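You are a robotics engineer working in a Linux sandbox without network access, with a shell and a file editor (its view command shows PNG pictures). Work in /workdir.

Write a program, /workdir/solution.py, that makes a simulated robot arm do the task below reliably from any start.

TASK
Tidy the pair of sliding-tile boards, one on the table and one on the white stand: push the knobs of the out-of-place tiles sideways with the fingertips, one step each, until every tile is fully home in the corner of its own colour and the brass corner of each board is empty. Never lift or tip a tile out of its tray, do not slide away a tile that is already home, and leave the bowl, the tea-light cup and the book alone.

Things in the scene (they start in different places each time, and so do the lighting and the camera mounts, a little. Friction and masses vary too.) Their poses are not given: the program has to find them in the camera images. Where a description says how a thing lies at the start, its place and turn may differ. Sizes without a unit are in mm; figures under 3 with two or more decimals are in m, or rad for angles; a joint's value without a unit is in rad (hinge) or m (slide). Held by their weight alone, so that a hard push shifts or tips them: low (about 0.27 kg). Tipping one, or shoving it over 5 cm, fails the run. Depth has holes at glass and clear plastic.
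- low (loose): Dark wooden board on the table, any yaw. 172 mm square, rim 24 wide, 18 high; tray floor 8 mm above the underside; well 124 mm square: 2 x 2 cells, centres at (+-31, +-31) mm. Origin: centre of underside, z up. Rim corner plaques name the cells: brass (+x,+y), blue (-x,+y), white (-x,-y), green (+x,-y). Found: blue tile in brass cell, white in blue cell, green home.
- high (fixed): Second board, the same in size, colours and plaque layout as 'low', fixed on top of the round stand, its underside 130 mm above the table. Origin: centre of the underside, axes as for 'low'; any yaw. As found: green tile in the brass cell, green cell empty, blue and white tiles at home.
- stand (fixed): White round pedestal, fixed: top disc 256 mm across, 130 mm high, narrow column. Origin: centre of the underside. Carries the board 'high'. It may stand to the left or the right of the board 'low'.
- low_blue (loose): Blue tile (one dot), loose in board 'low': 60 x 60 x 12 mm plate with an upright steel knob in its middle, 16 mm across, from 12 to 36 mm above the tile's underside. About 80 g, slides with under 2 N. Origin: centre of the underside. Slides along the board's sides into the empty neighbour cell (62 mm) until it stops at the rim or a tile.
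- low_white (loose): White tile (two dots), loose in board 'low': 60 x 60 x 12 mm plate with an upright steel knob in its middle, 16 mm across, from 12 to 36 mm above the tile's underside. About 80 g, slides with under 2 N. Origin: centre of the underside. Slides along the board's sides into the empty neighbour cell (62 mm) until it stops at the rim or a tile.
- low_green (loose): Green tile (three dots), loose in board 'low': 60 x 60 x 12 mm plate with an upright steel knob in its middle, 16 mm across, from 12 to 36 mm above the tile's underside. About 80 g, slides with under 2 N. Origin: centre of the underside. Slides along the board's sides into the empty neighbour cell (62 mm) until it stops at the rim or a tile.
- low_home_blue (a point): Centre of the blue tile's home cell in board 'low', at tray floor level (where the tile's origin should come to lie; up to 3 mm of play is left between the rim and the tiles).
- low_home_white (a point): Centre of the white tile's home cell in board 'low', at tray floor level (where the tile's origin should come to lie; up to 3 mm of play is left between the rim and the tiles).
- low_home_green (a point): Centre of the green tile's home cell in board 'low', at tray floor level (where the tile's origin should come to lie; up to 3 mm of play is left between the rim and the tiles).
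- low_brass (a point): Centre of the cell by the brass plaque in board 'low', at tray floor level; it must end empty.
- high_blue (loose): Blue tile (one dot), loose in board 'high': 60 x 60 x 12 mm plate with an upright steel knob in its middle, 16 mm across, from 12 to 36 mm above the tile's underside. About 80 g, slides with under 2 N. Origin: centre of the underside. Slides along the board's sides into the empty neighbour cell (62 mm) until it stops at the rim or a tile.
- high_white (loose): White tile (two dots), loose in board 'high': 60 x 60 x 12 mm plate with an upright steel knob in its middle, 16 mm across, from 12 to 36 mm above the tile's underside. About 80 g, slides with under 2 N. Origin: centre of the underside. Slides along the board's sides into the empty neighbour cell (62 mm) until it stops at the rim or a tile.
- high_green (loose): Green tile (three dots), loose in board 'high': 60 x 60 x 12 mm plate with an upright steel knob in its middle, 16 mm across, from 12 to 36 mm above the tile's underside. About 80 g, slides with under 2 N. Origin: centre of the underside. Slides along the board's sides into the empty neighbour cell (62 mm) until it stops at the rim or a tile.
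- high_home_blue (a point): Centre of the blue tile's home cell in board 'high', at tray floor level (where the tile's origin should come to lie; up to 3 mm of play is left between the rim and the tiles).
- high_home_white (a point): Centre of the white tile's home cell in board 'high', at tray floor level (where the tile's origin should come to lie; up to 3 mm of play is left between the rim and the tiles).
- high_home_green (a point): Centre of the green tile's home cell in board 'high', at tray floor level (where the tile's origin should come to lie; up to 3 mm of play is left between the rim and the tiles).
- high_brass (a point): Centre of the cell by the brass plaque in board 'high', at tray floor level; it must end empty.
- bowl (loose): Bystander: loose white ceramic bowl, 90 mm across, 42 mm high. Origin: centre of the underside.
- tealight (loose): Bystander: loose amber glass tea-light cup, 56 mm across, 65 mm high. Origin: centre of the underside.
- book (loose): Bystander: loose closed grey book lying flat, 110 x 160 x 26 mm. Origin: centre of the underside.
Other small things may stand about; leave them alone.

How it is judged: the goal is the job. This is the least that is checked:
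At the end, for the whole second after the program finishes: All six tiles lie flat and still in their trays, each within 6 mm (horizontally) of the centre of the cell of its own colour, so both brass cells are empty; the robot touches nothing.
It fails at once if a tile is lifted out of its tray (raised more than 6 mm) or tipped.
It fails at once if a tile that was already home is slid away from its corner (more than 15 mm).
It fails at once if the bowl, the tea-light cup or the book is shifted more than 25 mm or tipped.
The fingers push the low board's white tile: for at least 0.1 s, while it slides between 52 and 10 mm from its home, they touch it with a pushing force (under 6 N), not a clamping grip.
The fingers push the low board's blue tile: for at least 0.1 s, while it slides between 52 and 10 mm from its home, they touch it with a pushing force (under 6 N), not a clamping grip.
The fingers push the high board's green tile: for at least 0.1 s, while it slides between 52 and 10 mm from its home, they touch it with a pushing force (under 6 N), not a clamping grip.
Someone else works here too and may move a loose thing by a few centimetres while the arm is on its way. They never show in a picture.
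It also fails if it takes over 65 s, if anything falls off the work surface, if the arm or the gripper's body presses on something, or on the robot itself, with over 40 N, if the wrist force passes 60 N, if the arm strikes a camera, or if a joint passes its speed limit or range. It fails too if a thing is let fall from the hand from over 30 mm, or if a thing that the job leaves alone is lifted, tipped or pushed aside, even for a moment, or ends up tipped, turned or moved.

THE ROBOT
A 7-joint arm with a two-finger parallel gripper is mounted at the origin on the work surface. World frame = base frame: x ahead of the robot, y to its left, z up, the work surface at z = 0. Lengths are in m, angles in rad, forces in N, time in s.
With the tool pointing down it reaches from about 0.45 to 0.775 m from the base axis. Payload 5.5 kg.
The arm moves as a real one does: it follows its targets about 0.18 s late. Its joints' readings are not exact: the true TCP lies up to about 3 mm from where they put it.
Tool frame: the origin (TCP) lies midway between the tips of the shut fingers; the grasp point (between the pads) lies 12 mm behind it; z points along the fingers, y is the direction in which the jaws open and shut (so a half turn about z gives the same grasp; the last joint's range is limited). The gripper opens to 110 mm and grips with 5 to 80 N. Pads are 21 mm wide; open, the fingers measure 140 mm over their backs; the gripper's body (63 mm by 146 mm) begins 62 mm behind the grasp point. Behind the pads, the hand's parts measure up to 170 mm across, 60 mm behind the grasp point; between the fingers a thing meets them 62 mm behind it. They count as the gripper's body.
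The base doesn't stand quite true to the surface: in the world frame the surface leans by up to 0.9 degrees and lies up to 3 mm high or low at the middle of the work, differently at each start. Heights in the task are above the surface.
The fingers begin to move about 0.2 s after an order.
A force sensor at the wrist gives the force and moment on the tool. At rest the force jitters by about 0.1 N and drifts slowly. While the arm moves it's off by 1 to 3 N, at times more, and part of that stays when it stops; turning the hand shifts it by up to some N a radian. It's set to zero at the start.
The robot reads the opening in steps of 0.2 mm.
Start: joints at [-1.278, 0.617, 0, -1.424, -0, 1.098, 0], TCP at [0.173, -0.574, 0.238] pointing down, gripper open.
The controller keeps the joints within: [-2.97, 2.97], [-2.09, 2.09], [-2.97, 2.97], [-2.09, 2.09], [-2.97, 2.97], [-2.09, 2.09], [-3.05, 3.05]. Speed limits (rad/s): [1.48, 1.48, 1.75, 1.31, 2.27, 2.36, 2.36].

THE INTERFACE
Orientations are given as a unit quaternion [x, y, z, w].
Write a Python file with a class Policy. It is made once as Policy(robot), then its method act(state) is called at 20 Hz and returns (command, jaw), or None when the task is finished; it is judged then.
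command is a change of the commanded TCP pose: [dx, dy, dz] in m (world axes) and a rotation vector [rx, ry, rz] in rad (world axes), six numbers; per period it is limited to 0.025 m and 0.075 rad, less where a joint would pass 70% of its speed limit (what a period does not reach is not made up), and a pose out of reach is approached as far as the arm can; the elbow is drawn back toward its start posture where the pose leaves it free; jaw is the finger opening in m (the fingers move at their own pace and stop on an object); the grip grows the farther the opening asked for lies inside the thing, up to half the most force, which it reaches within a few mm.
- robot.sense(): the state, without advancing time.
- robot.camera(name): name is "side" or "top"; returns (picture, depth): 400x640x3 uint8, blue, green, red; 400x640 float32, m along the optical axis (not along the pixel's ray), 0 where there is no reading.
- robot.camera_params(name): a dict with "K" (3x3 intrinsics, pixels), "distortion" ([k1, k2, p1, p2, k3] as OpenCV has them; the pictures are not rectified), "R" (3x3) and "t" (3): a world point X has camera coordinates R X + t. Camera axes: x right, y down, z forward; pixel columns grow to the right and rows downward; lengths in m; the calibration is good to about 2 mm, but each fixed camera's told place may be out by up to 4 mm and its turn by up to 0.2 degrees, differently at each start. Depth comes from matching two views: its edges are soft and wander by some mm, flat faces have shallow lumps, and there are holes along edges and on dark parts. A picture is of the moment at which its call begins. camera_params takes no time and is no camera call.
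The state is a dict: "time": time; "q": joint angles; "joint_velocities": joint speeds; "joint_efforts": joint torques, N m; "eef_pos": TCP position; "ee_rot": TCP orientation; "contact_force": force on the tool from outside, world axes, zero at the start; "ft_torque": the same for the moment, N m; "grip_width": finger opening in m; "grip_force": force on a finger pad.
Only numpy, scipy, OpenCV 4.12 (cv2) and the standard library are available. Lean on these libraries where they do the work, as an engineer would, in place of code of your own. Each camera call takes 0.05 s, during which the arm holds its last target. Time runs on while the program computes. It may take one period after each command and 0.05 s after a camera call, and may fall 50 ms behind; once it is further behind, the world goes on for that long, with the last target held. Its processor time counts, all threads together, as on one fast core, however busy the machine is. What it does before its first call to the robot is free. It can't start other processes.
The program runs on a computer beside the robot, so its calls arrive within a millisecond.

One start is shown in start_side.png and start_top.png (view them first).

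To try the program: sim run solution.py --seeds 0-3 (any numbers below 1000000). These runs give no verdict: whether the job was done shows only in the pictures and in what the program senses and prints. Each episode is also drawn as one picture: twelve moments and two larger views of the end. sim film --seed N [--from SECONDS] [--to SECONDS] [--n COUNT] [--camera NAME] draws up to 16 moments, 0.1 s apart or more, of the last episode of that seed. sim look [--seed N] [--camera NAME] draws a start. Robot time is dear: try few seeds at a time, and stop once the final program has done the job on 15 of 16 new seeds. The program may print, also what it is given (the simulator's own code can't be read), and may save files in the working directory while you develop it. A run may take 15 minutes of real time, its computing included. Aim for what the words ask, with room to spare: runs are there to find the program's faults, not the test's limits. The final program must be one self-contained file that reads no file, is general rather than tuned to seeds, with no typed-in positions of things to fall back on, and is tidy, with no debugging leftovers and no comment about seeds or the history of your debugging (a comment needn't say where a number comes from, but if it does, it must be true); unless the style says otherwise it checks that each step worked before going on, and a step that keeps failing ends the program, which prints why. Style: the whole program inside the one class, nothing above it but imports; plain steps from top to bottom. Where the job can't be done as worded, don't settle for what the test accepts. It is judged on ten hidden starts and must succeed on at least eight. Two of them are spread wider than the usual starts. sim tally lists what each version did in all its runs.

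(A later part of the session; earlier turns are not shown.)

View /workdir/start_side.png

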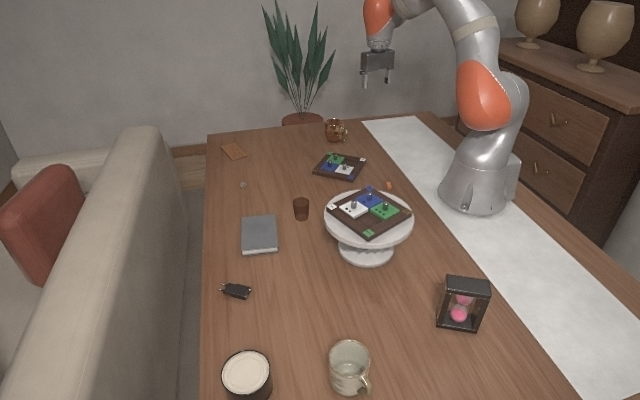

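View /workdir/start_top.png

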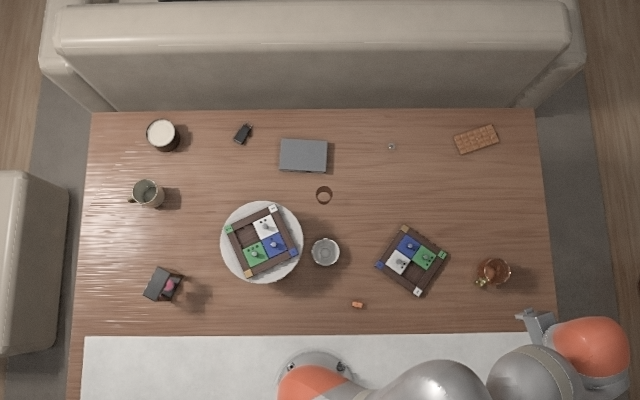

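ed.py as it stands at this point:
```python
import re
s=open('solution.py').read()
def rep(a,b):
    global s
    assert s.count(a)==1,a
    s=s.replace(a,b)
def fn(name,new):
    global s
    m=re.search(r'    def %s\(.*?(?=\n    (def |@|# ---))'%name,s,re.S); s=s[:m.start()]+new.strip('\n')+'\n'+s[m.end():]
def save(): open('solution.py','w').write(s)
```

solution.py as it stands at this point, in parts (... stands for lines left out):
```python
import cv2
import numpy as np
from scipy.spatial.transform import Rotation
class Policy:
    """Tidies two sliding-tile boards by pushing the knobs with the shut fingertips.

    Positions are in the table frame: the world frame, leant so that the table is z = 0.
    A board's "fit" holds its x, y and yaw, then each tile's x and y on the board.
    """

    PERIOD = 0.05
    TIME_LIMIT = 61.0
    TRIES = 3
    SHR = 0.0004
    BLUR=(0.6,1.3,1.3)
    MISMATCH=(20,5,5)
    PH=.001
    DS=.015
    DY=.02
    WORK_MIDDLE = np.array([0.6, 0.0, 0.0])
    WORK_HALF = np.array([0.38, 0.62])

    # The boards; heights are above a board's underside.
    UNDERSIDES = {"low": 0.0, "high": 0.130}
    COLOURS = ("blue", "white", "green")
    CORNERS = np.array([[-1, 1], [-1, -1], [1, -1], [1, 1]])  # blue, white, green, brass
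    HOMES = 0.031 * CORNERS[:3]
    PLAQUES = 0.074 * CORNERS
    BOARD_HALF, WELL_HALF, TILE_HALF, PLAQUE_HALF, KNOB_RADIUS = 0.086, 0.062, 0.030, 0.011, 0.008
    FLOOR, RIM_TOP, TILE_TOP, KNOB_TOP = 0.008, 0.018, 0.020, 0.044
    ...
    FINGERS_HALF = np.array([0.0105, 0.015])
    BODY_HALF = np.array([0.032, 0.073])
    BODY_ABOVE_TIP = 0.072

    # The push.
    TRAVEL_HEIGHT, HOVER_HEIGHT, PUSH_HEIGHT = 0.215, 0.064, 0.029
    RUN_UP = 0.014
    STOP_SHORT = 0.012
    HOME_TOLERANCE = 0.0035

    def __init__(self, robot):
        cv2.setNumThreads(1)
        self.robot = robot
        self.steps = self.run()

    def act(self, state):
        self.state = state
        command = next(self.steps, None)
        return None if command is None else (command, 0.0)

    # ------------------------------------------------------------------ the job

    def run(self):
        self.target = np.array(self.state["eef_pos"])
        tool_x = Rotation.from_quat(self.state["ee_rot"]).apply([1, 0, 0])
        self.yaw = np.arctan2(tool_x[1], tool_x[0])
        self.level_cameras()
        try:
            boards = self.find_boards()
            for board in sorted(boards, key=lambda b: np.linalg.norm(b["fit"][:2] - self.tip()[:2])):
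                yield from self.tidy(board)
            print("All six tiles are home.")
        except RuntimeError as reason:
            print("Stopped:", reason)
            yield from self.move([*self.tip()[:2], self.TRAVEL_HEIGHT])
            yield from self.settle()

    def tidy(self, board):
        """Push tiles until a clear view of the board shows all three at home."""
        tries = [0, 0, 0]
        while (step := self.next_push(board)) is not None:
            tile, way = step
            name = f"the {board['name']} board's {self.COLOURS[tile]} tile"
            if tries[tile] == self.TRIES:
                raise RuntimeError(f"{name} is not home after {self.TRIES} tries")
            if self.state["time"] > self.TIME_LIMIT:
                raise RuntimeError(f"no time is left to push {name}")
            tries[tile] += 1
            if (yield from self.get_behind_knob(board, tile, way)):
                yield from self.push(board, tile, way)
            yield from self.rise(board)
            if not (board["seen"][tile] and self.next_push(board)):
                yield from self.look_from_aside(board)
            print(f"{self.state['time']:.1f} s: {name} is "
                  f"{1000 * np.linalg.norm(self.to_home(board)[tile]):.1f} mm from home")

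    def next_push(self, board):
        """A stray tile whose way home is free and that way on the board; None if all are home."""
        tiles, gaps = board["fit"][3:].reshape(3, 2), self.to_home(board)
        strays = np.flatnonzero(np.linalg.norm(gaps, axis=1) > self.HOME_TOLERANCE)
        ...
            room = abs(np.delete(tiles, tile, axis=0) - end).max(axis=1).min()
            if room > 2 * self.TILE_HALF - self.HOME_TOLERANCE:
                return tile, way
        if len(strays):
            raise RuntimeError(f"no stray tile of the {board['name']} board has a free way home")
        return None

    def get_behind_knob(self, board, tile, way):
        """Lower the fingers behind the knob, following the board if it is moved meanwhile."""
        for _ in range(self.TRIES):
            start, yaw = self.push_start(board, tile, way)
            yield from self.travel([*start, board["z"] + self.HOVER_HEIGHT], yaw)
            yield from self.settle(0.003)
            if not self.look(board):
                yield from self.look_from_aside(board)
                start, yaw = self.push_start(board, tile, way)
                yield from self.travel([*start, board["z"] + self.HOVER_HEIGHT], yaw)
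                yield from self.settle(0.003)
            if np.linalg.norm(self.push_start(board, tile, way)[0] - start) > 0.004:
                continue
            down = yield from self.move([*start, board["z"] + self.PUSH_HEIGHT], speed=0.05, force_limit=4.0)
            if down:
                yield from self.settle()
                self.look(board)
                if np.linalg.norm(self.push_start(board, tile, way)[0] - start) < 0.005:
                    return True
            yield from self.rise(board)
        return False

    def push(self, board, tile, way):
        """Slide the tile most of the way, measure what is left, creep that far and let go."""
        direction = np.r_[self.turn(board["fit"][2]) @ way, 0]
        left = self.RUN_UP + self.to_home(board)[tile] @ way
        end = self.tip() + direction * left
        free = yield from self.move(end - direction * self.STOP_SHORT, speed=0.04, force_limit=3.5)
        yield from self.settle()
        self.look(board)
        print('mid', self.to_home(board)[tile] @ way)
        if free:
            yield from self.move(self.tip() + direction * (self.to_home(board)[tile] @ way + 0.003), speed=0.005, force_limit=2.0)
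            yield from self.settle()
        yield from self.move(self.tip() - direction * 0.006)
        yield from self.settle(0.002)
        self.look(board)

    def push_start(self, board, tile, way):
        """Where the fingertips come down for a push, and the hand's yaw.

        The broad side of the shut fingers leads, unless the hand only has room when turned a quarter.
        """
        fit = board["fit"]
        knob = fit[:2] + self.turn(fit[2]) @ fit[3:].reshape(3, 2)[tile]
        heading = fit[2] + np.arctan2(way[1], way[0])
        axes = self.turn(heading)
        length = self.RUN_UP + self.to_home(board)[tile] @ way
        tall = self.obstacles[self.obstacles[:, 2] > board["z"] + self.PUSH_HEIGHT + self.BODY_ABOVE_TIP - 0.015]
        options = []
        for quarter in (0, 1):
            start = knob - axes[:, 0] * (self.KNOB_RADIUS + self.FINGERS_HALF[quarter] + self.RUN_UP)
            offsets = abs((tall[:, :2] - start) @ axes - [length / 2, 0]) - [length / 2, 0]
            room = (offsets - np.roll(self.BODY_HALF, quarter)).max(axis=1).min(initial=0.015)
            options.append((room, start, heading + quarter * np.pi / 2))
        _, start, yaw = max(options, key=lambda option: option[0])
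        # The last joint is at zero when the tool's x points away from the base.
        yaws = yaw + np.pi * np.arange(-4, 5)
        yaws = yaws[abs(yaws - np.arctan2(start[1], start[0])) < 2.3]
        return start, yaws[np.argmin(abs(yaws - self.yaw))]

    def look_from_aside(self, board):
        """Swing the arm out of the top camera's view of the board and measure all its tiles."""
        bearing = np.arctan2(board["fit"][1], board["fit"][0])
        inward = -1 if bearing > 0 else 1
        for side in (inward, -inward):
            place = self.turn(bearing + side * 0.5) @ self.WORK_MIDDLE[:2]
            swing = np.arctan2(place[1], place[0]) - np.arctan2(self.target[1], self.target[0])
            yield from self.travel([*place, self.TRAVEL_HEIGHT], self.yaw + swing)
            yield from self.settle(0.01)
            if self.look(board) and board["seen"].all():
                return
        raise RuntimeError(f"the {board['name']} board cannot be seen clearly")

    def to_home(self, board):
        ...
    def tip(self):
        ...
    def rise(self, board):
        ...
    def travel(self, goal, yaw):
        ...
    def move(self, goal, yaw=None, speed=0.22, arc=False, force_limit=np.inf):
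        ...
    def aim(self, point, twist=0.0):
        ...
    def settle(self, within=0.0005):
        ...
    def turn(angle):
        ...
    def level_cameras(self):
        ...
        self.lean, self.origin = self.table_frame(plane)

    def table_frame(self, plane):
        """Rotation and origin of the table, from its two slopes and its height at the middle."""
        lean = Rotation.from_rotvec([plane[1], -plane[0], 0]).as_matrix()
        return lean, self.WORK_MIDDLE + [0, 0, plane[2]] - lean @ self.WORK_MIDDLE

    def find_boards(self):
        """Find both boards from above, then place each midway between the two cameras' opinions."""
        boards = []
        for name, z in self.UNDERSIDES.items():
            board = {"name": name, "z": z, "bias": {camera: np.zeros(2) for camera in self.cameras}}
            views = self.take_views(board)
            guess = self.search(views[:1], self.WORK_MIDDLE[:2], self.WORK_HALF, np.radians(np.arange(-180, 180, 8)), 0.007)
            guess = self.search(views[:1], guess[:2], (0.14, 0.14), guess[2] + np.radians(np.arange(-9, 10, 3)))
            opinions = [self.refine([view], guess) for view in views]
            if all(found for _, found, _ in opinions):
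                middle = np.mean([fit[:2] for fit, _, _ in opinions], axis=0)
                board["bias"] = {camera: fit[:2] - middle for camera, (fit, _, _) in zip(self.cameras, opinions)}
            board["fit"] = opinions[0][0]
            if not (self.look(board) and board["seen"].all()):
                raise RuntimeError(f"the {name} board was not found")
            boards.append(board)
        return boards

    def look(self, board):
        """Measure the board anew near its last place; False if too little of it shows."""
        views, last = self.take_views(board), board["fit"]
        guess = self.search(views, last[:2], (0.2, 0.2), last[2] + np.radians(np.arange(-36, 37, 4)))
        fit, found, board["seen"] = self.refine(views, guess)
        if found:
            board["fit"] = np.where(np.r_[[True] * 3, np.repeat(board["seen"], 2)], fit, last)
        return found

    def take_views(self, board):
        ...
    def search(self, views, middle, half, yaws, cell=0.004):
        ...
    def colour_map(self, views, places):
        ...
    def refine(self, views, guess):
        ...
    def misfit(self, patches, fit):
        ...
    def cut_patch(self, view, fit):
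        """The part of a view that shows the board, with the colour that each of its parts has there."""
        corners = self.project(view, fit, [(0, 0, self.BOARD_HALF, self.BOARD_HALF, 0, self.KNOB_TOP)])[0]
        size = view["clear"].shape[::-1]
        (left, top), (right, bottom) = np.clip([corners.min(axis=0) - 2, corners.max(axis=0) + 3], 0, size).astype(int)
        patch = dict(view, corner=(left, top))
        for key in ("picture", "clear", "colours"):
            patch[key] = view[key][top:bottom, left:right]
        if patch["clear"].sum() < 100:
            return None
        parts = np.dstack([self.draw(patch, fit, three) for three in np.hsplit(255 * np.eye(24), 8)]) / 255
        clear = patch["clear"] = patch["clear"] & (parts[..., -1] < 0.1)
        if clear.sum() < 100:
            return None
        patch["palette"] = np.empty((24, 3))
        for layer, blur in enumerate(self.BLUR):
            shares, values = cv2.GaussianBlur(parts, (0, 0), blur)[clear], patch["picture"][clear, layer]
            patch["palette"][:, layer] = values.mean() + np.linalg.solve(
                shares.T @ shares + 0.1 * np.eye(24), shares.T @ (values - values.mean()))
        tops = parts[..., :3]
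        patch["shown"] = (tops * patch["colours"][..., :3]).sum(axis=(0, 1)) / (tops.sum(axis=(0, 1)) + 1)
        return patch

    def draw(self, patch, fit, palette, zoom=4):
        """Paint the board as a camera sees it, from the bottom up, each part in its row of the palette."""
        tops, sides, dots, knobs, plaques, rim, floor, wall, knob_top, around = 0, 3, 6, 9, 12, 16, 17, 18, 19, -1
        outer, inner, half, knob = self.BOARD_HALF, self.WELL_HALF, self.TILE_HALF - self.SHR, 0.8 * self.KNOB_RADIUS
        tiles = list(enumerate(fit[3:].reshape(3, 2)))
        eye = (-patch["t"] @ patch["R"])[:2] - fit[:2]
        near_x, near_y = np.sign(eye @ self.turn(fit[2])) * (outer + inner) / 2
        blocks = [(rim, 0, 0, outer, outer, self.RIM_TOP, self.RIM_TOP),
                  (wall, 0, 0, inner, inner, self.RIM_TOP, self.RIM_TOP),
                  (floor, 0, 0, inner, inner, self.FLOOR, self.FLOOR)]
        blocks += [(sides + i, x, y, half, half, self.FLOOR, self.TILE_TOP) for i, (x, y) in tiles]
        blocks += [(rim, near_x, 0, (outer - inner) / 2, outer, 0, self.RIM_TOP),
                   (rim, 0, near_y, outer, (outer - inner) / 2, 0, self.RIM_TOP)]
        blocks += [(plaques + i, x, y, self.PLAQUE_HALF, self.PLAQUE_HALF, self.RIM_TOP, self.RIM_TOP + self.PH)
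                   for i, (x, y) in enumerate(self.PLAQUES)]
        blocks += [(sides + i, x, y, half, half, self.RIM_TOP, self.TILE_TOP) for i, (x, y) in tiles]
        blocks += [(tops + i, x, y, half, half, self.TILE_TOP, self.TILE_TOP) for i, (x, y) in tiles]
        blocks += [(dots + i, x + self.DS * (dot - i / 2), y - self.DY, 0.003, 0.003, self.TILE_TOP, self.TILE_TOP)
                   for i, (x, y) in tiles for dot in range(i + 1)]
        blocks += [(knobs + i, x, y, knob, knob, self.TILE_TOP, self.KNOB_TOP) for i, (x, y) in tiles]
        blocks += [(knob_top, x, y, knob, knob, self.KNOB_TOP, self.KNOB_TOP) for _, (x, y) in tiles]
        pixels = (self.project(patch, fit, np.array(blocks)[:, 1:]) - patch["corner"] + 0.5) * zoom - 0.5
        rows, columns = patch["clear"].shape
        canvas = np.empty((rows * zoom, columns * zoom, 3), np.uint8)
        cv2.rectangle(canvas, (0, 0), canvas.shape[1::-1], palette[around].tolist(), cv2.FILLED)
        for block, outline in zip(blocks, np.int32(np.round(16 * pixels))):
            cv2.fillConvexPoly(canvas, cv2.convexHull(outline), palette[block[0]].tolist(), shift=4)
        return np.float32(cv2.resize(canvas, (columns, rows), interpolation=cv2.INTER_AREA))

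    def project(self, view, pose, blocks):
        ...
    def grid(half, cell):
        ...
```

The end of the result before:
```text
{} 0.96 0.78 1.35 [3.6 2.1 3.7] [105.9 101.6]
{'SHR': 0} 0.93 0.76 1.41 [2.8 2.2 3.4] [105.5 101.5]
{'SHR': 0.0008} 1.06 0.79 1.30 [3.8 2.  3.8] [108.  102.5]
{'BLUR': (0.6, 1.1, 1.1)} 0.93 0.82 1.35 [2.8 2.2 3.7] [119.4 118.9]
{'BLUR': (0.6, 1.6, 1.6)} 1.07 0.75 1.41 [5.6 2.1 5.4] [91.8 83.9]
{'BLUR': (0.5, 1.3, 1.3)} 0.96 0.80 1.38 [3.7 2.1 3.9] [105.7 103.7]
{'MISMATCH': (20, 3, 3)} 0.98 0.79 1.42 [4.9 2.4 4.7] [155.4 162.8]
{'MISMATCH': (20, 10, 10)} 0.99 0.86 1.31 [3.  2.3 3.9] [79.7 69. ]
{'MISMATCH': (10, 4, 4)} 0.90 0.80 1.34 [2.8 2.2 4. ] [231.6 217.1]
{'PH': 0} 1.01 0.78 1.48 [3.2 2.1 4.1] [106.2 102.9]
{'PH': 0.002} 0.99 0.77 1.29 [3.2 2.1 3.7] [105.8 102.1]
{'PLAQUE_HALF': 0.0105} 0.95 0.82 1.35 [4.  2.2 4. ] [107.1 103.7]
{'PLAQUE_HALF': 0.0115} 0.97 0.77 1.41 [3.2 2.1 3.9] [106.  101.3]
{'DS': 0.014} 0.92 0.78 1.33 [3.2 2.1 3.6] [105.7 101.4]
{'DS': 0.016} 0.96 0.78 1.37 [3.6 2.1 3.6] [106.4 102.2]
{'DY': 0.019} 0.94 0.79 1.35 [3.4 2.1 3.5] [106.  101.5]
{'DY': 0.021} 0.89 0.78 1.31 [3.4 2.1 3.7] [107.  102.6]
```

```bash
cd /workdir; cat > e3.py <<'E'
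from ed import *
rep("    SHR = 0.0004\n    BLUR=(0.6,1.3,1.3)\n    MISMATCH=(20,5,5)\n    PH=.001\n    DS=.015\n    DY=.02\n","")
rep(" - self.SHR","");rep("self.PH","0.0015");rep("self.DS","0.014");rep("self.DY","0.02")
rep("    def __init__","""    # The pictures, as brightness and two colour layers: blur in pixels, usual mismatch with a drawing.
    BLUR = (0.6, 1.4, 1.4)
    MISMATCH = (15, 5, 5)

    def __init__""")
save()
E
grep -q "SHR" solution.py && python3 e3.py
cat > dbg_tail.py <<'E'

import pickle
np.set_printoptions(precision=1,suppress=True,linewidth=200)
Base=Policy
class Policy(Base):
    def __init__(s,r):
        super().__init__(r); s.log=[]; s.looks=[]; s.mv=0
    def move(s,*a,**k):
        s.mv=(round(s.state['time'],2),k.get('speed'),k.get('force_limit'))
        r=yield from super().move(*a,**k)
        if not r: print('  %.2f force stop'%s.state['time'],k)
        return r
    def look(s,b):
        r=super().look(b)
        print('  %.2f look'%s.state['time'],b['name'],'tip',s.tip()*1e3,'fit',b['fit']*1e3,int(r),b['seen']*1)
        return r
    def act(s,st):
        c=super().act(st)
        s.log.append((st,s.target,s.mv))
        if c is None: pickle.dump(s.log,open('data/l_%d.pkl'%(int(abs(s.robot.camera_params('top')['t'][0])*1e7)),'wb'))
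        return c
E
cat solution.py dbg_tail.py > dbg.py; sim run dbg.py --seeds 0-1
cat > fl.py <<'E'
import pickle,sys,numpy as np,glob,os,cv2,itertools
fs=sorted(glob.glob('data/l_*.pkl'),key=os.path.getmtime)[-int(sys.argv[1]):]
rows=[]
for f in fs:
    L=pickle.load(open(f,'rb'));G=[(k,list(g)) for k,g in itertools.groupby(L,lambda l:l[2])]
    row=[]
    for i,(k,g) in enumerate(G):
        if k and k[1]==.04:
            d=g[-1][1]-g[0][1];d/=np.linalg.norm(d);gg=list(g)
            for k2,g2 in G[i+1:]:
                gg+=g2
                if k2[2] is None:break
            im=np.full((260,600,3),255,np.uint8)
            for n in range(-2,8): cv2.line(im,(0,200-25*n),(590,200-25*n),(200,200,200) if n else (0,0,0))
            t=np.array([l[0]['time'] for l in gg]);t-=t[0];F=np.array([l[0]['contact_force'] for l in gg]);F-=F[0]
            x=np.array([l[0]['eef_pos']@d for l in gg]);x=(x-x.max())*1e3
            for y,c in((-F@d,(0,0,255)),(F@[-d[1],d[0],0],(0,160,0)),(F[:,2],(255,0,0)),(7+x/2,(0,0,0))): cv2.polylines(im,[np.int32(np.c_[t*80,200-25*y])],False,c)
            row.append(im)
    rows.append(np.hstack((row+[np.zeros((260,600,3),np.uint8)]*3)[:3]))
cv2.imwrite('a.png',np.vstack(rows))
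E
python3 fl.py 2
```

View /workdir/a.png

```text
seed 0: stopped at 24.00 s: the program stopped with an error, or used up its computing time (24.0 s, 2.3 s of it while the program computed)
  peaks (forces smoothed over 0.04 s; joint_speed as a share of its limit): {'wrist_N': 2.59, 'joint_speed': 0.7}
  printed:
    Traceback (most recent call last):
      File "/workdir/dbg.py", line 63, in run
        yield from self.tidy(board)
      File "/workdir/dbg.py", line 81, in tidy
        if (yield from self.get_behind_knob(board, tile, way)):
            ^^^^^^^^^^^^^^^^^^^^^^^^^^^^^^^^^^^^^^^^^^^^^^^^^
      File "/workdir/dbg.py", line 109, in get_behind_knob
        yield from self.settle(0.003)
      File "/workdir/dbg.py", line 239, in settle
        raise RuntimeError("the arm does not reach its target")
    RuntimeError: the arm does not reach its target
    
    During handling of the above exception, another exception occurred:
    
    Traceback (most recent call last):
      File "/workdir/dbg.py", line 487, in act
        c=super().act(st)
      File "/workdir/dbg.py", line 50, in act
        command = next(self.steps, None)
      File "/workdir/dbg.py", line 68, in run
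        yield from self.settle()
      File "/workdir/dbg.py", line 239, in settle
        raise RuntimeError("the arm does not reach its target")
    RuntimeError: the arm does not reach its target
      0.00 look low tip [ 172.9 -572.   240.5] fit [ 620.8 -259.9 1440.3   30.9   31.4  -31.1   31.    31.5  -30.7] 1 [1 1 1]
      0.00 look high tip [ 172.9 -572.   240.5] fit [ 610.9  147.7 -793.6  -31.7   31.8  -31.7  -30.4   30.5   30.5] 1 [1 1 1]
      6.08 look low tip [ 551.9 -283.9   64.1] fit [ 621.  -259.9 1437.8   30.8   31.7  -30.1   31.3   31.5  -30.4] 1 [1 1 1]
      7.56 look low tip [ 553.8 -282.5   29.4] fit [ 620.7 -259.6 1434.8   30.6   31.3  -29.7   31.1   31.3  -30.6] 1 [1 1 1]
      9.69 look low tip [ 616.9 -291.1   29.4] fit [ 621.2 -259.7 1435.9   31.4   32.1  -30.2  -17.6   31.5  -30.3] 1 [1 1 1]
    mid 0.01339267822728582
      13.57 look low tip [ 628.4 -292.7   29.3] fit [ 623.3 -260.4 1447.3   31.5   32.2  -31.   -31.    31.4  -30.5] 1 [1 1 1]
    14.3 s: the low board's white tile is 0.0 mm from home
    Stopped: the arm does not reach its target
seed 1: ran (65.64 s, 7.74 s of it while the program computed)
  peaks (forces smoothed over 0.04 s; joint_speed as a share of its limit): {'wrist_N': 4.28, 'joint_speed': 0.7}
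  printed:
      0.00 look low tip [ 169.9 -574.2  235.4] fit [ 475.9  152.3 -570.5   31.4   31.6  -31.3   31.1   31.   -30.2] 1 [1 1 1]
      0.00 look high tip [ 169.9 -574.2  235.4] fit [ 462.6 -350.8 1746.8  -30.4   31.   -29.2  -31.8   31.7   29.9] 1 [1 1 1]
      4.33 look high tip [ 394.9 -331.2  195.7] fit [ 463.  -351.  1751.2  -27.3   29.6  -29.   -31.    32.2   30.2] 1 [1 1 1]
      6.34 look high tip [ 395.4 -330.7  159. ] fit [ 463.  -351.1 1753.5  -26.4   32.1  -28.8  -31.    32.5   30.6] 1 [1 1 1]
      8.46 look high tip [ 457.6 -319.2  159. ] fit [ 463.1 -350.9 1750.6  -26.4   32.1  -28.1  -33.8   33.8  -22.7] 1 [0 1 1]
    mid 0.008268805172042704
      11.29 look high tip [ 463.9 -318.1  159. ] fit [ 462.6 -350.8 1746.2  -26.4   32.1  -28.2  -33.    34.2  -33.2] 1 [0 1 1]
    11.9 s: the high board's green tile is 3.9 mm from home
      13.70 look high tip [ 483.  -280.6  194. ] fit [ 462.5 -350.9 1744.   -26.    29.7  -28.3  -32.6   32.1  -29.7] 1 [1 1 1]
      14.30 look high tip [ 482.2 -280.6  194. ] fit [ 462.3 -350.5 1737.8  -26.5   29.5  -27.3  -33.9   31.8  -29.6] 1 [1 1 1]
      15.49 look high tip [ 480.6 -282.   159.5] fit [ 462.1 -350.9 1742.5  -26.5   29.5  -28.5  -32.9   33.6  -36.4] 1 [0 1 1]
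      16.48 look high tip [ 484.5 -280.5  193.8] fit [ 463.9 -349.2 1729.3  -26.5   29.5  -29.2  -31.1   31.5  -28.4] 1 [0 1 1]
    17.0 s: the high board's green tile is 2.6 mm from home
      20.59 look high tip [ 433.6 -345.9  192. ] fit [ 463.2 -350.  1742.6  -27.7   28.9  -30.5  -32.4   32.2  -28.5] 1 [1 1 1]
      22.62 look high tip [ 433.9 -347.6  158.8] fit [ 463.2 -350.1 1744.4  -28.5   29.4  -29.7  -33.    31.5  -28.6] 1 [1 1 1]
      23.42 look high tip [ 434.6 -351.7  158.8] fit [ 462.9 -350.1 1743.7  -28.5   29.4  -30.4  -33.1   33.   -30.4] 1 [0 1 1]
    mid 0.0025123536584592925
      25.28 look high tip [ 434.7 -352.1  158.8] fit [ 463.  -350.4 1744.7  -28.5   29.4  -30.   -32.8   33.   -30.5] 1 [0 1 1]
      27.44 look high tip [591.1 -94.8 215. ] fit [ 462.9 -350.8 1748.6  -29.4   31.1   29.5  -29.    31.5  -29.2] 1 [1 1 1]
    27.4 s: the high board's blue tile is 1.6 mm from home
      29.68 look high tip [ 478.5 -282.9  193.9] fit [ 462.9 -350.3 1744.3  -24.4   30.1  -29.9  -31.4   32.2  -29.9] 1 [1 1 1]
      32.23 look high tip [ 490.5 -342.5  193.9] fit [ 462.6 -350.4 1743.3  -29.4   29.8  -30.3  -32.    32.3  -29.9] 1 [1 1 1]
      35.25 look high tip [ 493.  -342.3  159. ] fit [ 462.8 -350.6 1741.4  -30.3   31.9  -28.9  -33.8   32.6  -30. ] 1 [1 1 1]
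      36.15 look high tip [ 493.4 -346.1  159. ] fit [ 462.3 -350.8 1737.   -28.9   31.3  -28.4  -34.5   31.7  -28.8] 1 [1 1 1]
    mid 0.0026057379153286604
      37.96 look high tip [ 493.  -346.9  158.9] fit [ 462.4 -350.9 1737.4  -27.9   31.3  -28.6  -34.2   31.4  -28.8] 1 [1 1 1]
    38.6 s: the high board's white tile is 4.0 mm from home
      40.38 look high tip [ 530.5 -367.5  193.7] fit [ 463.  -350.7 1743.7  -29.4   31.5  -29.5  -32.5   32.2  -30.2] 1 [1 1 1]
      42.47 look high tip [ 532.5 -368.1  158.9] fit [ 462.8 -350.7 1741.2  -27.4   30.9   20.9  -31.3   31.   -30.8] 1 [1 1 1]
      43.73 look high tip [ 522.8 -321.4  194.2] fit [ 462.9 -350.2 1744.4  -31.3   29.6  -27.3  -33.7   32.1  -30.3] 1 [1 1 1]
      44.62 look high tip [ 532.5 -363.6  194.1] fit [ 463.7 -350.5 1746.5  -25.5   29.5  -30.2  -31.9   32.4  -29.7] 1 [1 1 1]
      45.84 look high tip [ 532.9 -365.7  159.4] fit [ 462.5 -351.1 1745.7  -23.9   28.3   20.8  -33.1   31.   -32.7] 1 [1 1 1]
    46.8 s: the high board's white tile is 51.8 mm from home
      49.64 look high tip [ 435.6 -347.9  193.4] fit [ 462.8 -350.5 1747.6  -27.    28.9  -28.4  -33.7   32.9  -32.3] 1 [1 1 1]
      51.04 look high tip [ 433.2 -347.6  159.5] fit [ 465.9 -349.3 1746.3  -27.8   31.4  -27.2  -31.    33.   -28.9] 1 [1 1 1]
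      51.98 look high tip [ 434.  -352.3  159.4] fit [ 462.9 -350.6 1747.7  -27.8   31.4  -29.3  -33.4   33.1  -32.1] 1 [0 1 1]
    mid 0.003202274332698117
      53.92 look high tip [ 434.3 -353.6  159.5] fit [ 462.8 -350.2 1742.6  -27.8   31.4  -30.2  -33.2   32.6  -31.3] 1 [0 1 1]
      55.96 look high tip [590.9 -95.1 215. ] fit [ 463.  -350.9 1748.3  -29.4   31.2   22.3  -28.9   31.8  -28.4] 1 [1 1 1]
    56.0 s: the high board's blue tile is 1.6 mm from home
      57.52 look high tip [ 480.5 -294.   195.6] fit [ 463.  -350.2 1744.2  -23.5   30.   -29.6  -31.5   32.2  -30.2] 1 [1 1 1]
      58.30 look high tip [ 491.3 -340.3  194. ] fit [ 462.7 -350.3 1741.5  -28.7   29.2  -30.4  -32.9   32.3  -30.8] 1 [1 1 1]
      60.43 look high tip [ 493.3 -342.2  159. ] fit [ 462.7 -350.8 1740.2  -29.2   31.4  -28.8  -33.8   31.3  -29.5] 1 [1 1 1]
      61.17 look high tip [ 494. -346.  159.] fit [ 462.5 -350.8 1737.1  -27.9   30.8  -28.4  -34.3   32.1  -29.7] 1 [1 1 1]
    mid 0.002605399995991905
      62.99 look high tip [ 494.1 -346.6  159. ] fit [ 462.5 -350.8 1739.3  -28.1   31.1  -28.4  -34.3   31.3  -29.7] 1 [1 1 1]
    63.7 s: the high board's white tile is 4.2 mm from home
    Stopped: the high board's white tile is not home after 3 tries
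seed 0 drawn, picture: /workdir/pics/film_11_0.png
seed 1 drawn, picture: /workdir/pics/film_11_1.png
2 run
```

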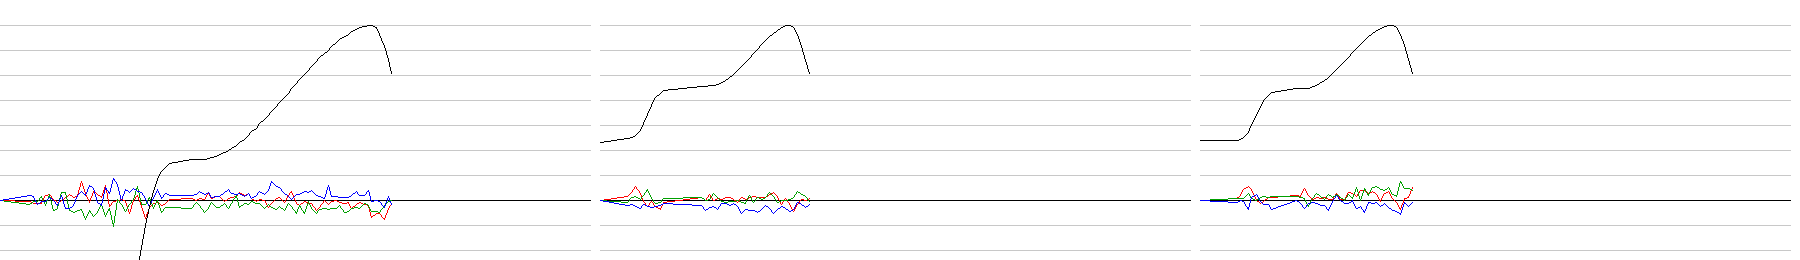

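```bash
cd /workdir; cat > e4.py <<'E'
from ed import *
fn('run','''
    def run(self):
        self.target = np.array(self.state["eef_pos"])
        ahead = Rotation.from_quat(self.state["ee_rot"]).apply([-1, 0, 0])
        self.yaw = np.arctan2(ahead[1], ahead[0])
        self.level_cameras()
        try:
            boards = [self.find_board(name, z) for name, z in self.UNDERSIDES.items()]
            boards.sort(key=lambda board: np.linalg.norm(board["fit"][:2] - self.tip()[:2]))
            for board in boards:
                yield from self.tidy(board)
            print("All six tiles are home.")
        except RuntimeError as reason:
            print("Stopped:", reason)
            yield from self.move([*self.tip()[:2], self.TRAVEL_HEIGHT])
''')
fn('tidy','''
    def tidy(self, board):
        """Push one tile at a time, checking from above after each, until all three are home."""
        tries = [0, 0, 0]
        while (step := self.next_push(board)) is not None:
            tile, way = step
            name = f"the {board['name']} board's {self.COLOURS[tile]} tile"
            if tries[tile] == self.TRIES:
                raise RuntimeError(f"{name} is not home after {self.TRIES} tries")
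            if self.state["time"] > self.LAST_PUSH_TIME:
                raise RuntimeError(f"no time is left to push {name}")
            tries[tile] += 1
            if (yield from self.get_behind_knob(board, tile, way)):
                yield from self.push(board, tile, way)
            yield from self.look_from_aside(board)
            print(f"{self.state['time']:.1f} s: {name} is "
                  f"{1000 * np.linalg.norm(self.to_home(board)[tile]):.1f} mm from home")
''')
rep("TIME_LIMIT = 61.0","LAST_PUSH_TIME = 54.0")
fn('get_behind_knob','''
    def get_behind_knob(self, board, tile, way):
        """Lower the fingers behind the knob, following the board if it is moved meanwhile."""
        stepped_aside = False
        for _ in range(self.TRIES + 1):
            start, yaw = self.push_start(board, tile, way)
            hover = [*start, board["z"] + self.HOVER_HEIGHT]
            yield from self.travel(hover, yaw)
            yield from self.settle(0.003)
            found, moved = self.track(board)
            if not found and not stepped_aside:
                yield from self.look_from_aside(board)
                stepped_aside = True
                continue
            if moved:
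                continue
            if (yield from self.move([*start, board["z"] + self.PUSH_HEIGHT], speed=0.045, force_limit=4.0)):
                yield from self.settle(0.001)
                _, moved = self.track(board)
                if not moved:
                    return True
            yield from self.move(hover)
            yield from self.settle(0.005)
        return False
''')
fn('push','''
    def push(self, board, tile, way):
        """Slide the tile most of the way, creep on until it is felt to meet the rim, and back off."""
        direction = np.r_[self.turn(board["fit"][2]) @ way, 0]
        end = self.tip() + direction * (self.RUN_UP + self.to_home(board)[tile] @ way)
        if (yield from self.move(end - direction * self.STOP_SHORT, speed=0.04, force_limit=3.5)):
            yield from self.creep(end + direction * self.OVERRUN, direction)
        yield from self.move(self.tip() - direction * 0.008)
        yield from self.settle(0.003)
''')
fn('rise','''
    def creep(self, goal, direction):
        """Inch toward the goal until the resistance rises above its recent level."""
        goal, direction = self.origin + self.lean @ goal, self.lean @ direction
        yield from self.settle(0.001)
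        resistance = []
        while (goal - self.target) @ direction > 0:
            yield self.aim(self.target + direction * self.CREEP_SPEED * self.PERIOD)
            resistance.append(-self.state["contact_force"] @ direction)
            if len(resistance) > 4 and resistance[-1] - np.median(resistance[-30:]) > self.RIM_FORCE:
                yield self.aim(self.state["eef_pos"] - direction * 0.002)
                return
''')
rep("    STOP_SHORT = 0.012\n","    STOP_SHORT, OVERRUN = 0.010, 0.009\n    CREEP_SPEED = 0.006\n    RIM_FORCE = 1.3\n")
rep('if self.look(board) and board["seen"].all():','if self.survey(board):')
rep("        # The last joint is at zero when the tool's x points away from the base.\n","        # The last joint is at zero when the hand's yaw equals its bearing from the base.\n")
fn('find_boards','''
    def find_board(self, name, z):
        """Find a board from above, then place it midway between the two cameras' opinions."""
        board = {"name": name, "z": z, "bias": {"top": np.zeros(2), "side": np.zeros(2)}}
        board["fit"] = self.search([self.view("top", board)], self.WORK_MIDDLE[:2], self.WORK_HALF,
                                   np.radians(np.arange(-180, 180, 8)), cell=0.007)
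        if not any(self.survey(board) for _ in range(self.TRIES)):
            raise RuntimeError(f"the {name} board was not found")
        other, shown = self.refine([self.view("side", board)], board["fit"], free=3)
        shift = (other - board["fit"])[:2] / 2
        if shown.sum() >= 2 and np.linalg.norm(shift) < 0.01:
            board["fit"][:2] += shift
            board["bias"] = {"top": -shift, "side": shift}
        return board
''')
fn('look','''
    def survey(self, board):
        """Measure the board and each tile from above; False unless all three tiles show."""
        views = [self.view("top", board)]
        pose = self.search(views, board["fit"][:2], self.NEARBY, board["fit"][2] + self.NEARBY_TURNS)
        local = self.grid((self.WELL_HALF, self.WELL_HALF), 0.001)
        well = self.colour_map(views, pose[:2] + local @ self.turn(pose[2]).T)
        tiles = []
        for colour in range(3):
            _, _, _, (column, row) = cv2.minMaxLoc(cv2.blur(well[..., colour], (61, 61), borderType=cv2.BORDER_CONSTANT))
            tiles.extend(local[row, column])
        fit, shown = self.refine(views, np.r_[pose, tiles], free=9, least_seen=0.85)
        if shown.all():
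            board["fit"] = fit
        return shown.all()

    def track(self, board):
        """Follow the board as a whole while the hand hides part of it. Returns (found, moved)."""
        views, last = [self.view(name, board) for name in self.cameras], board["fit"]
        pose = self.search(views, last[:2], self.NEARBY, last[2] + self.NEARBY_TURNS, last[3:].reshape(3, 2))
        fit, shown = self.refine(views, np.r_[pose, last[3:]], free=3)
        found = shown.sum() >= 2
        moved = found and np.linalg.norm((fit - last)[:3] * [1, 1, self.BOARD_HALF]) > 0.003
        self.dbg = (fit - last)[:3]
        if moved:
            board["fit"] = fit
        return found, moved
''')
fn('take_views','''
    def view(self, name, board):
        """A picture, with the pixels marked that have a tile's colour and that nothing taller hides."""
        camera = self.cameras[name]
        picture, depth = self.robot.camera(name)
        view = dict(camera, t=camera["t"] + camera["R"] @ [*board["bias"][name], board["z"]])
        height = depth * (view["rays"] @ view["R"][:, 2]) - view["t"] @ view["R"][:, 2]
        hidden = cv2.dilate(np.uint8((height > self.KNOB_TOP + 0.012) & (depth > 0)), np.ones((5, 5)))
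        hidden |= cv2.morphologyEx(np.uint8(depth == 0), cv2.MORPH_OPEN, np.ones((5, 5)))
        x, y, z = self.tip() - [0, 0, board["z"]]
        fingers = (0, 0, *self.FINGERS_HALF + 0.004, z - 0.003, z + self.BODY_ABOVE_TIP)
        outline = self.project(view, (x, y, self.yaw), [fingers])[0]
        cv2.fillConvexPoly(hidden, cv2.convexHull(np.int32(outline.round())), 1)
        clear = hidden == 0

        blue, green, red = cv2.split(np.float32(picture))
        colours = np.dstack([(blue > 1.3 * red) & (blue > 1.2 * green),
                             (blue > 0.84 * red) & (blue < 1.15 * red) & (green < 1.15 * red) & (green > 95),
                             (green > 1.2 * red) & (green > 1.1 * blue)])
        raised = clear & ((height > self.FLOOR) | (depth == 0))
        view["clear"] = clear
        view["colours"] = np.float32(np.dstack([colours & raised[..., None], clear]))
        view["picture"] = cv2.GaussianBlur(np.float32(cv2.cvtColor(picture, cv2.COLOR_BGR2YCrCb)), (0, 0), 0.6)
        return view
''')
fn('search','''
    def search(self, views, middle, half, yaws, tiles=None, cell=0.004):
        """A board's rough x, y and yaw, by matching its colour pattern on a map seen from above."""
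        places = middle + self.grid(half, cell)
        seen = self.colour_map(views, places)
        matches = []
        for yaw in yaws:
            local = self.grid((0.12, 0.12), cell) @ self.turn(yaw)
            ring = abs(local).max(axis=2)
            pattern = np.zeros((*ring.shape, 4), np.float32)
            pattern[ring < self.BOARD_HALF] = [-1, -1, -1, 0]
            for colour in range(3):
                cover = ring < self.WELL_HALF if tiles is None else abs(local - tiles[colour]).max(axis=2) < self.TILE_HALF
                pattern[cover, colour], pattern[cover, 3] = 1, -0.1
                pattern[abs(local - self.PLAQUES[colour]).max(axis=2) < self.PLAQUE_HALF, colour] = 3
            _, score, _, (column, row) = cv2.minMaxLoc(cv2.matchTemplate(seen, pattern, cv2.TM_CCORR))
            matches.append((score, *places[row + len(ring) // 2, column + len(ring) // 2], yaw))
        return np.array(max(matches)[1:])
''')
fn('refine','''
    def refine(self, views, guess, free, least_seen=0.3):
        """Adjust the first `free` numbers of a fit until a drawing of the board matches the pictures.

        Returns the fit and, for each tile, whether enough of it shows there in its own colour.
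        """
        units = np.diag([0.001, 0.001, 0.015] + [0.001] * 6)[:free]
        fit = guess
        for _ in range(12):
            patches = [patch for view in views if (patch := self.cut_patch(view, fit))]
            if not patches:
                return guess, np.zeros(3, bool)
            errors = self.misfit(patches, fit)
            slopes = np.array([self.misfit(patches, fit + unit) - self.misfit(patches, fit - unit) for unit in units]) / 2
            weighted = slopes / (1 + errors ** 2)
            step = np.linalg.solve(weighted @ slopes.T + 0.1 * np.eye(free), weighted @ errors)
            fit = fit - np.clip(step, -3, 3) @ units
            if abs(step).max() < 0.12:
                break
        return fit, np.any([(patch["seen"] > least_seen) & (patch["coloured"] > 0.35) for patch in patches], axis=0)
''')
rep('''        patch["shown"] = (tops * patch["colours"][..., :3]).sum(axis=(0, 1)) / (tops.sum(axis=(0, 1)) + 1)
''','''        patch["seen"] = tops[clear].sum(axis=0) / (tops.sum(axis=(0, 1)) + 1)
        patch["coloured"] = (tops * patch["colours"][..., :3])[clear].sum(axis=0) / (tops[clear].sum(axis=0) + 1)
''')
rep("    WORK_HALF = np.array([0.38, 0.62])\n","    WORK_HALF = (0.40, 0.66)\n    NEARBY = (0.21, 0.21)\n    NEARBY_TURNS = np.radians(np.arange(-32, 33, 4))\n")
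save()
E
python3 e4.py
cat > dbg_tail.py <<'E'

import pickle
np.set_printoptions(precision=1,suppress=True,linewidth=200)
Base=Policy
class Policy(Base):
    def __init__(s,r):
        super().__init__(r); s.log=[]; s.mv=0
    def move(s,*a,**k):
        s.mv=(round(s.state['time'],2),k.get('speed'),k.get('force_limit'))
        r=yield from super().move(*a,**k)
        if not r: print('  %.2f FORCE STOP'%s.state['time'],k)
        return r
    def creep(s,g,d):
        r=yield from super().creep(g,d)
        print('  %.2f rim at %.1f'%(s.state['time'],1e3*((s.tip()-g)@d+s.OVERRUN)))
        return r
    def survey(s,b):
        r=super().survey(b)
        print('  %.2f survey'%s.state['time'],b['name'],b['fit']*1e3,r,'bias',b['bias']['side']*2e3)
        return r
    def track(s,b):
        r=super().track(b)
        print('  %.2f track'%s.state['time'],getattr(s,'dbg',0)*1e3,'' if r[0] else 'LOST','MOVED' if r[1] else '')
        return r
    def act(s,st):
        c=super().act(st)
        s.log.append((st,s.target,s.mv))
        if c is None:
            n=int(abs(s.robot.camera_params('top')['t'][0])*1e7)
            pickle.dump(s.log,open('data/l_%d.pkl'%n,'wb'));cv2.imwrite('data/end_%d.png'%n,s.robot.camera('top')[0])
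        return c
E
cat solution.py dbg_tail.py > dbg.py; sim run dbg.py --seeds 0-2; python3 fl.py 3
```

View /workdir/a.png

```text
seed 0: ran (34.59 s, 1.14 s of it while the program computed)
  peaks (forces smoothed over 0.04 s; joint_speed as a share of its limit): {'wrist_N': 4.11, 'joint_speed': 0.69}
  printed:
      0.00 survey low [ 622.9 -259.4 1439.4   30.8   31.6  -31.2   31.1   31.5  -30.6] True bias [0. 0.]
      0.00 survey high [ 613.6  148.3 -795.7  -31.7   31.1  -31.5  -31.2   30.2   29.8] True bias [0. 0.]
      4.28 track [-0.   0.  -0.8]  
      5.38 track [-0.2  0.1 -4.2]  
      10.48 rim at 8.1
      12.98 survey low [ 627.4 -261.1 1468.4   30.3   32.1  -30.9  -30.9   31.5  -30. ] True bias [-3.8 -0.6]
    13.0 s: the low board's white tile is 0.1 mm from home
      15.32 track [ 0.2 -0.1 -4.8]  
      16.42 track [ 0.2 -0.2 -1.2]  
      21.63 rim at 7.6
      24.03 survey low [ 626.1 -267.4 1496.4  -31.1   32.6  -30.7  -31.1   32.1  -29.6] True bias [-3.8 -0.6]
    24.0 s: the low board's blue tile is 1.6 mm from home
      26.05 track [0.  0.1 2.6]  
      27.28 track [-0.  -0.   1.3]  
      31.23 rim at 1.4
      32.93 survey high [ 611.4  147.8 -795.3  -31.6   31.   -31.5  -30.9   30.7  -31.7] True bias [-4.7 -0.5]
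    32.9 s: the high board's green tile is 0.8 mm from home
    All six tiles are home.
seed 1: ran (2.72 s, 0.57 s of it while the program computed)
  peaks (forces smoothed over 0.04 s; joint_speed as a share of its limit): {'wrist_N': 1.01, 'joint_speed': 0.06}
  printed:
      0.00 survey low [817.   21.  -69.8] False bias [0. 0.]
      0.00 survey low [817.   21.  -69.8] False bias [0. 0.]
      0.00 survey low [817.   21.  -69.8] False bias [0. 0.]
    Stopped: the low board was not found
seed 2: ran (34.13 s, 1.23 s of it while the program computed)
  peaks (forces smoothed over 0.04 s; joint_speed as a share of its limit): {'wrist_N': 4.05, 'joint_speed': 0.69}
  printed:
      0.00 survey low [  606.3  -233.4 -2796.3    30.4    31.2   -31.7    30.7    31.    -31.9] True bias [0. 0.]
      0.00 survey high [  586.1   192.3 -2989.6   -32.5    29.7   -30.8   -31.7    30.7    30. ] True bias [0. 0.]
      4.58 track [ 0.2 -0.2  2.2]  
      5.79 track [0.2 0.2 0.6]  
      10.31 rim at 4.1
      12.61 survey low [  606.3  -233.2 -2794.3    30.4    31.    -31.7   -32.4    27.9   -31.1] True bias [0.5 0.6]
    12.6 s: the low board's white tile is 1.6 mm from home
      16.26 track [0.  0.3 0.5]  
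      17.36 track [0.2 0.2 1.7]  
      20.51 rim at -3.4
      22.91 survey low [  606.9  -232.7 -2790.2   -32.4    31.4   -31.5   -31.9    28.1   -30.7] True bias [0.5 0.6]
    22.9 s: the low board's blue tile is 1.5 mm from home
      24.49 track [0.1 0.3 3.6]  
      26.55 track [0.  0.3 4.9]  
      30.86 rim at 2.8
      32.61 survey high [  585.8   193.3 -2987.5   -32.3    30.3   -31.5   -31.2    30.3   -31.8] True bias [-0.3  1.2]
    32.6 s: the high board's green tile is 1.1 mm from home
    All six tiles are home.
seed 0 drawn, picture: /workdir/pics/film_14_0.png
seed 1 drawn, picture: /workdir/pics/film_14_1.png
seed 2 drawn, picture: /workdir/pics/film_14_2.png
3 run
```

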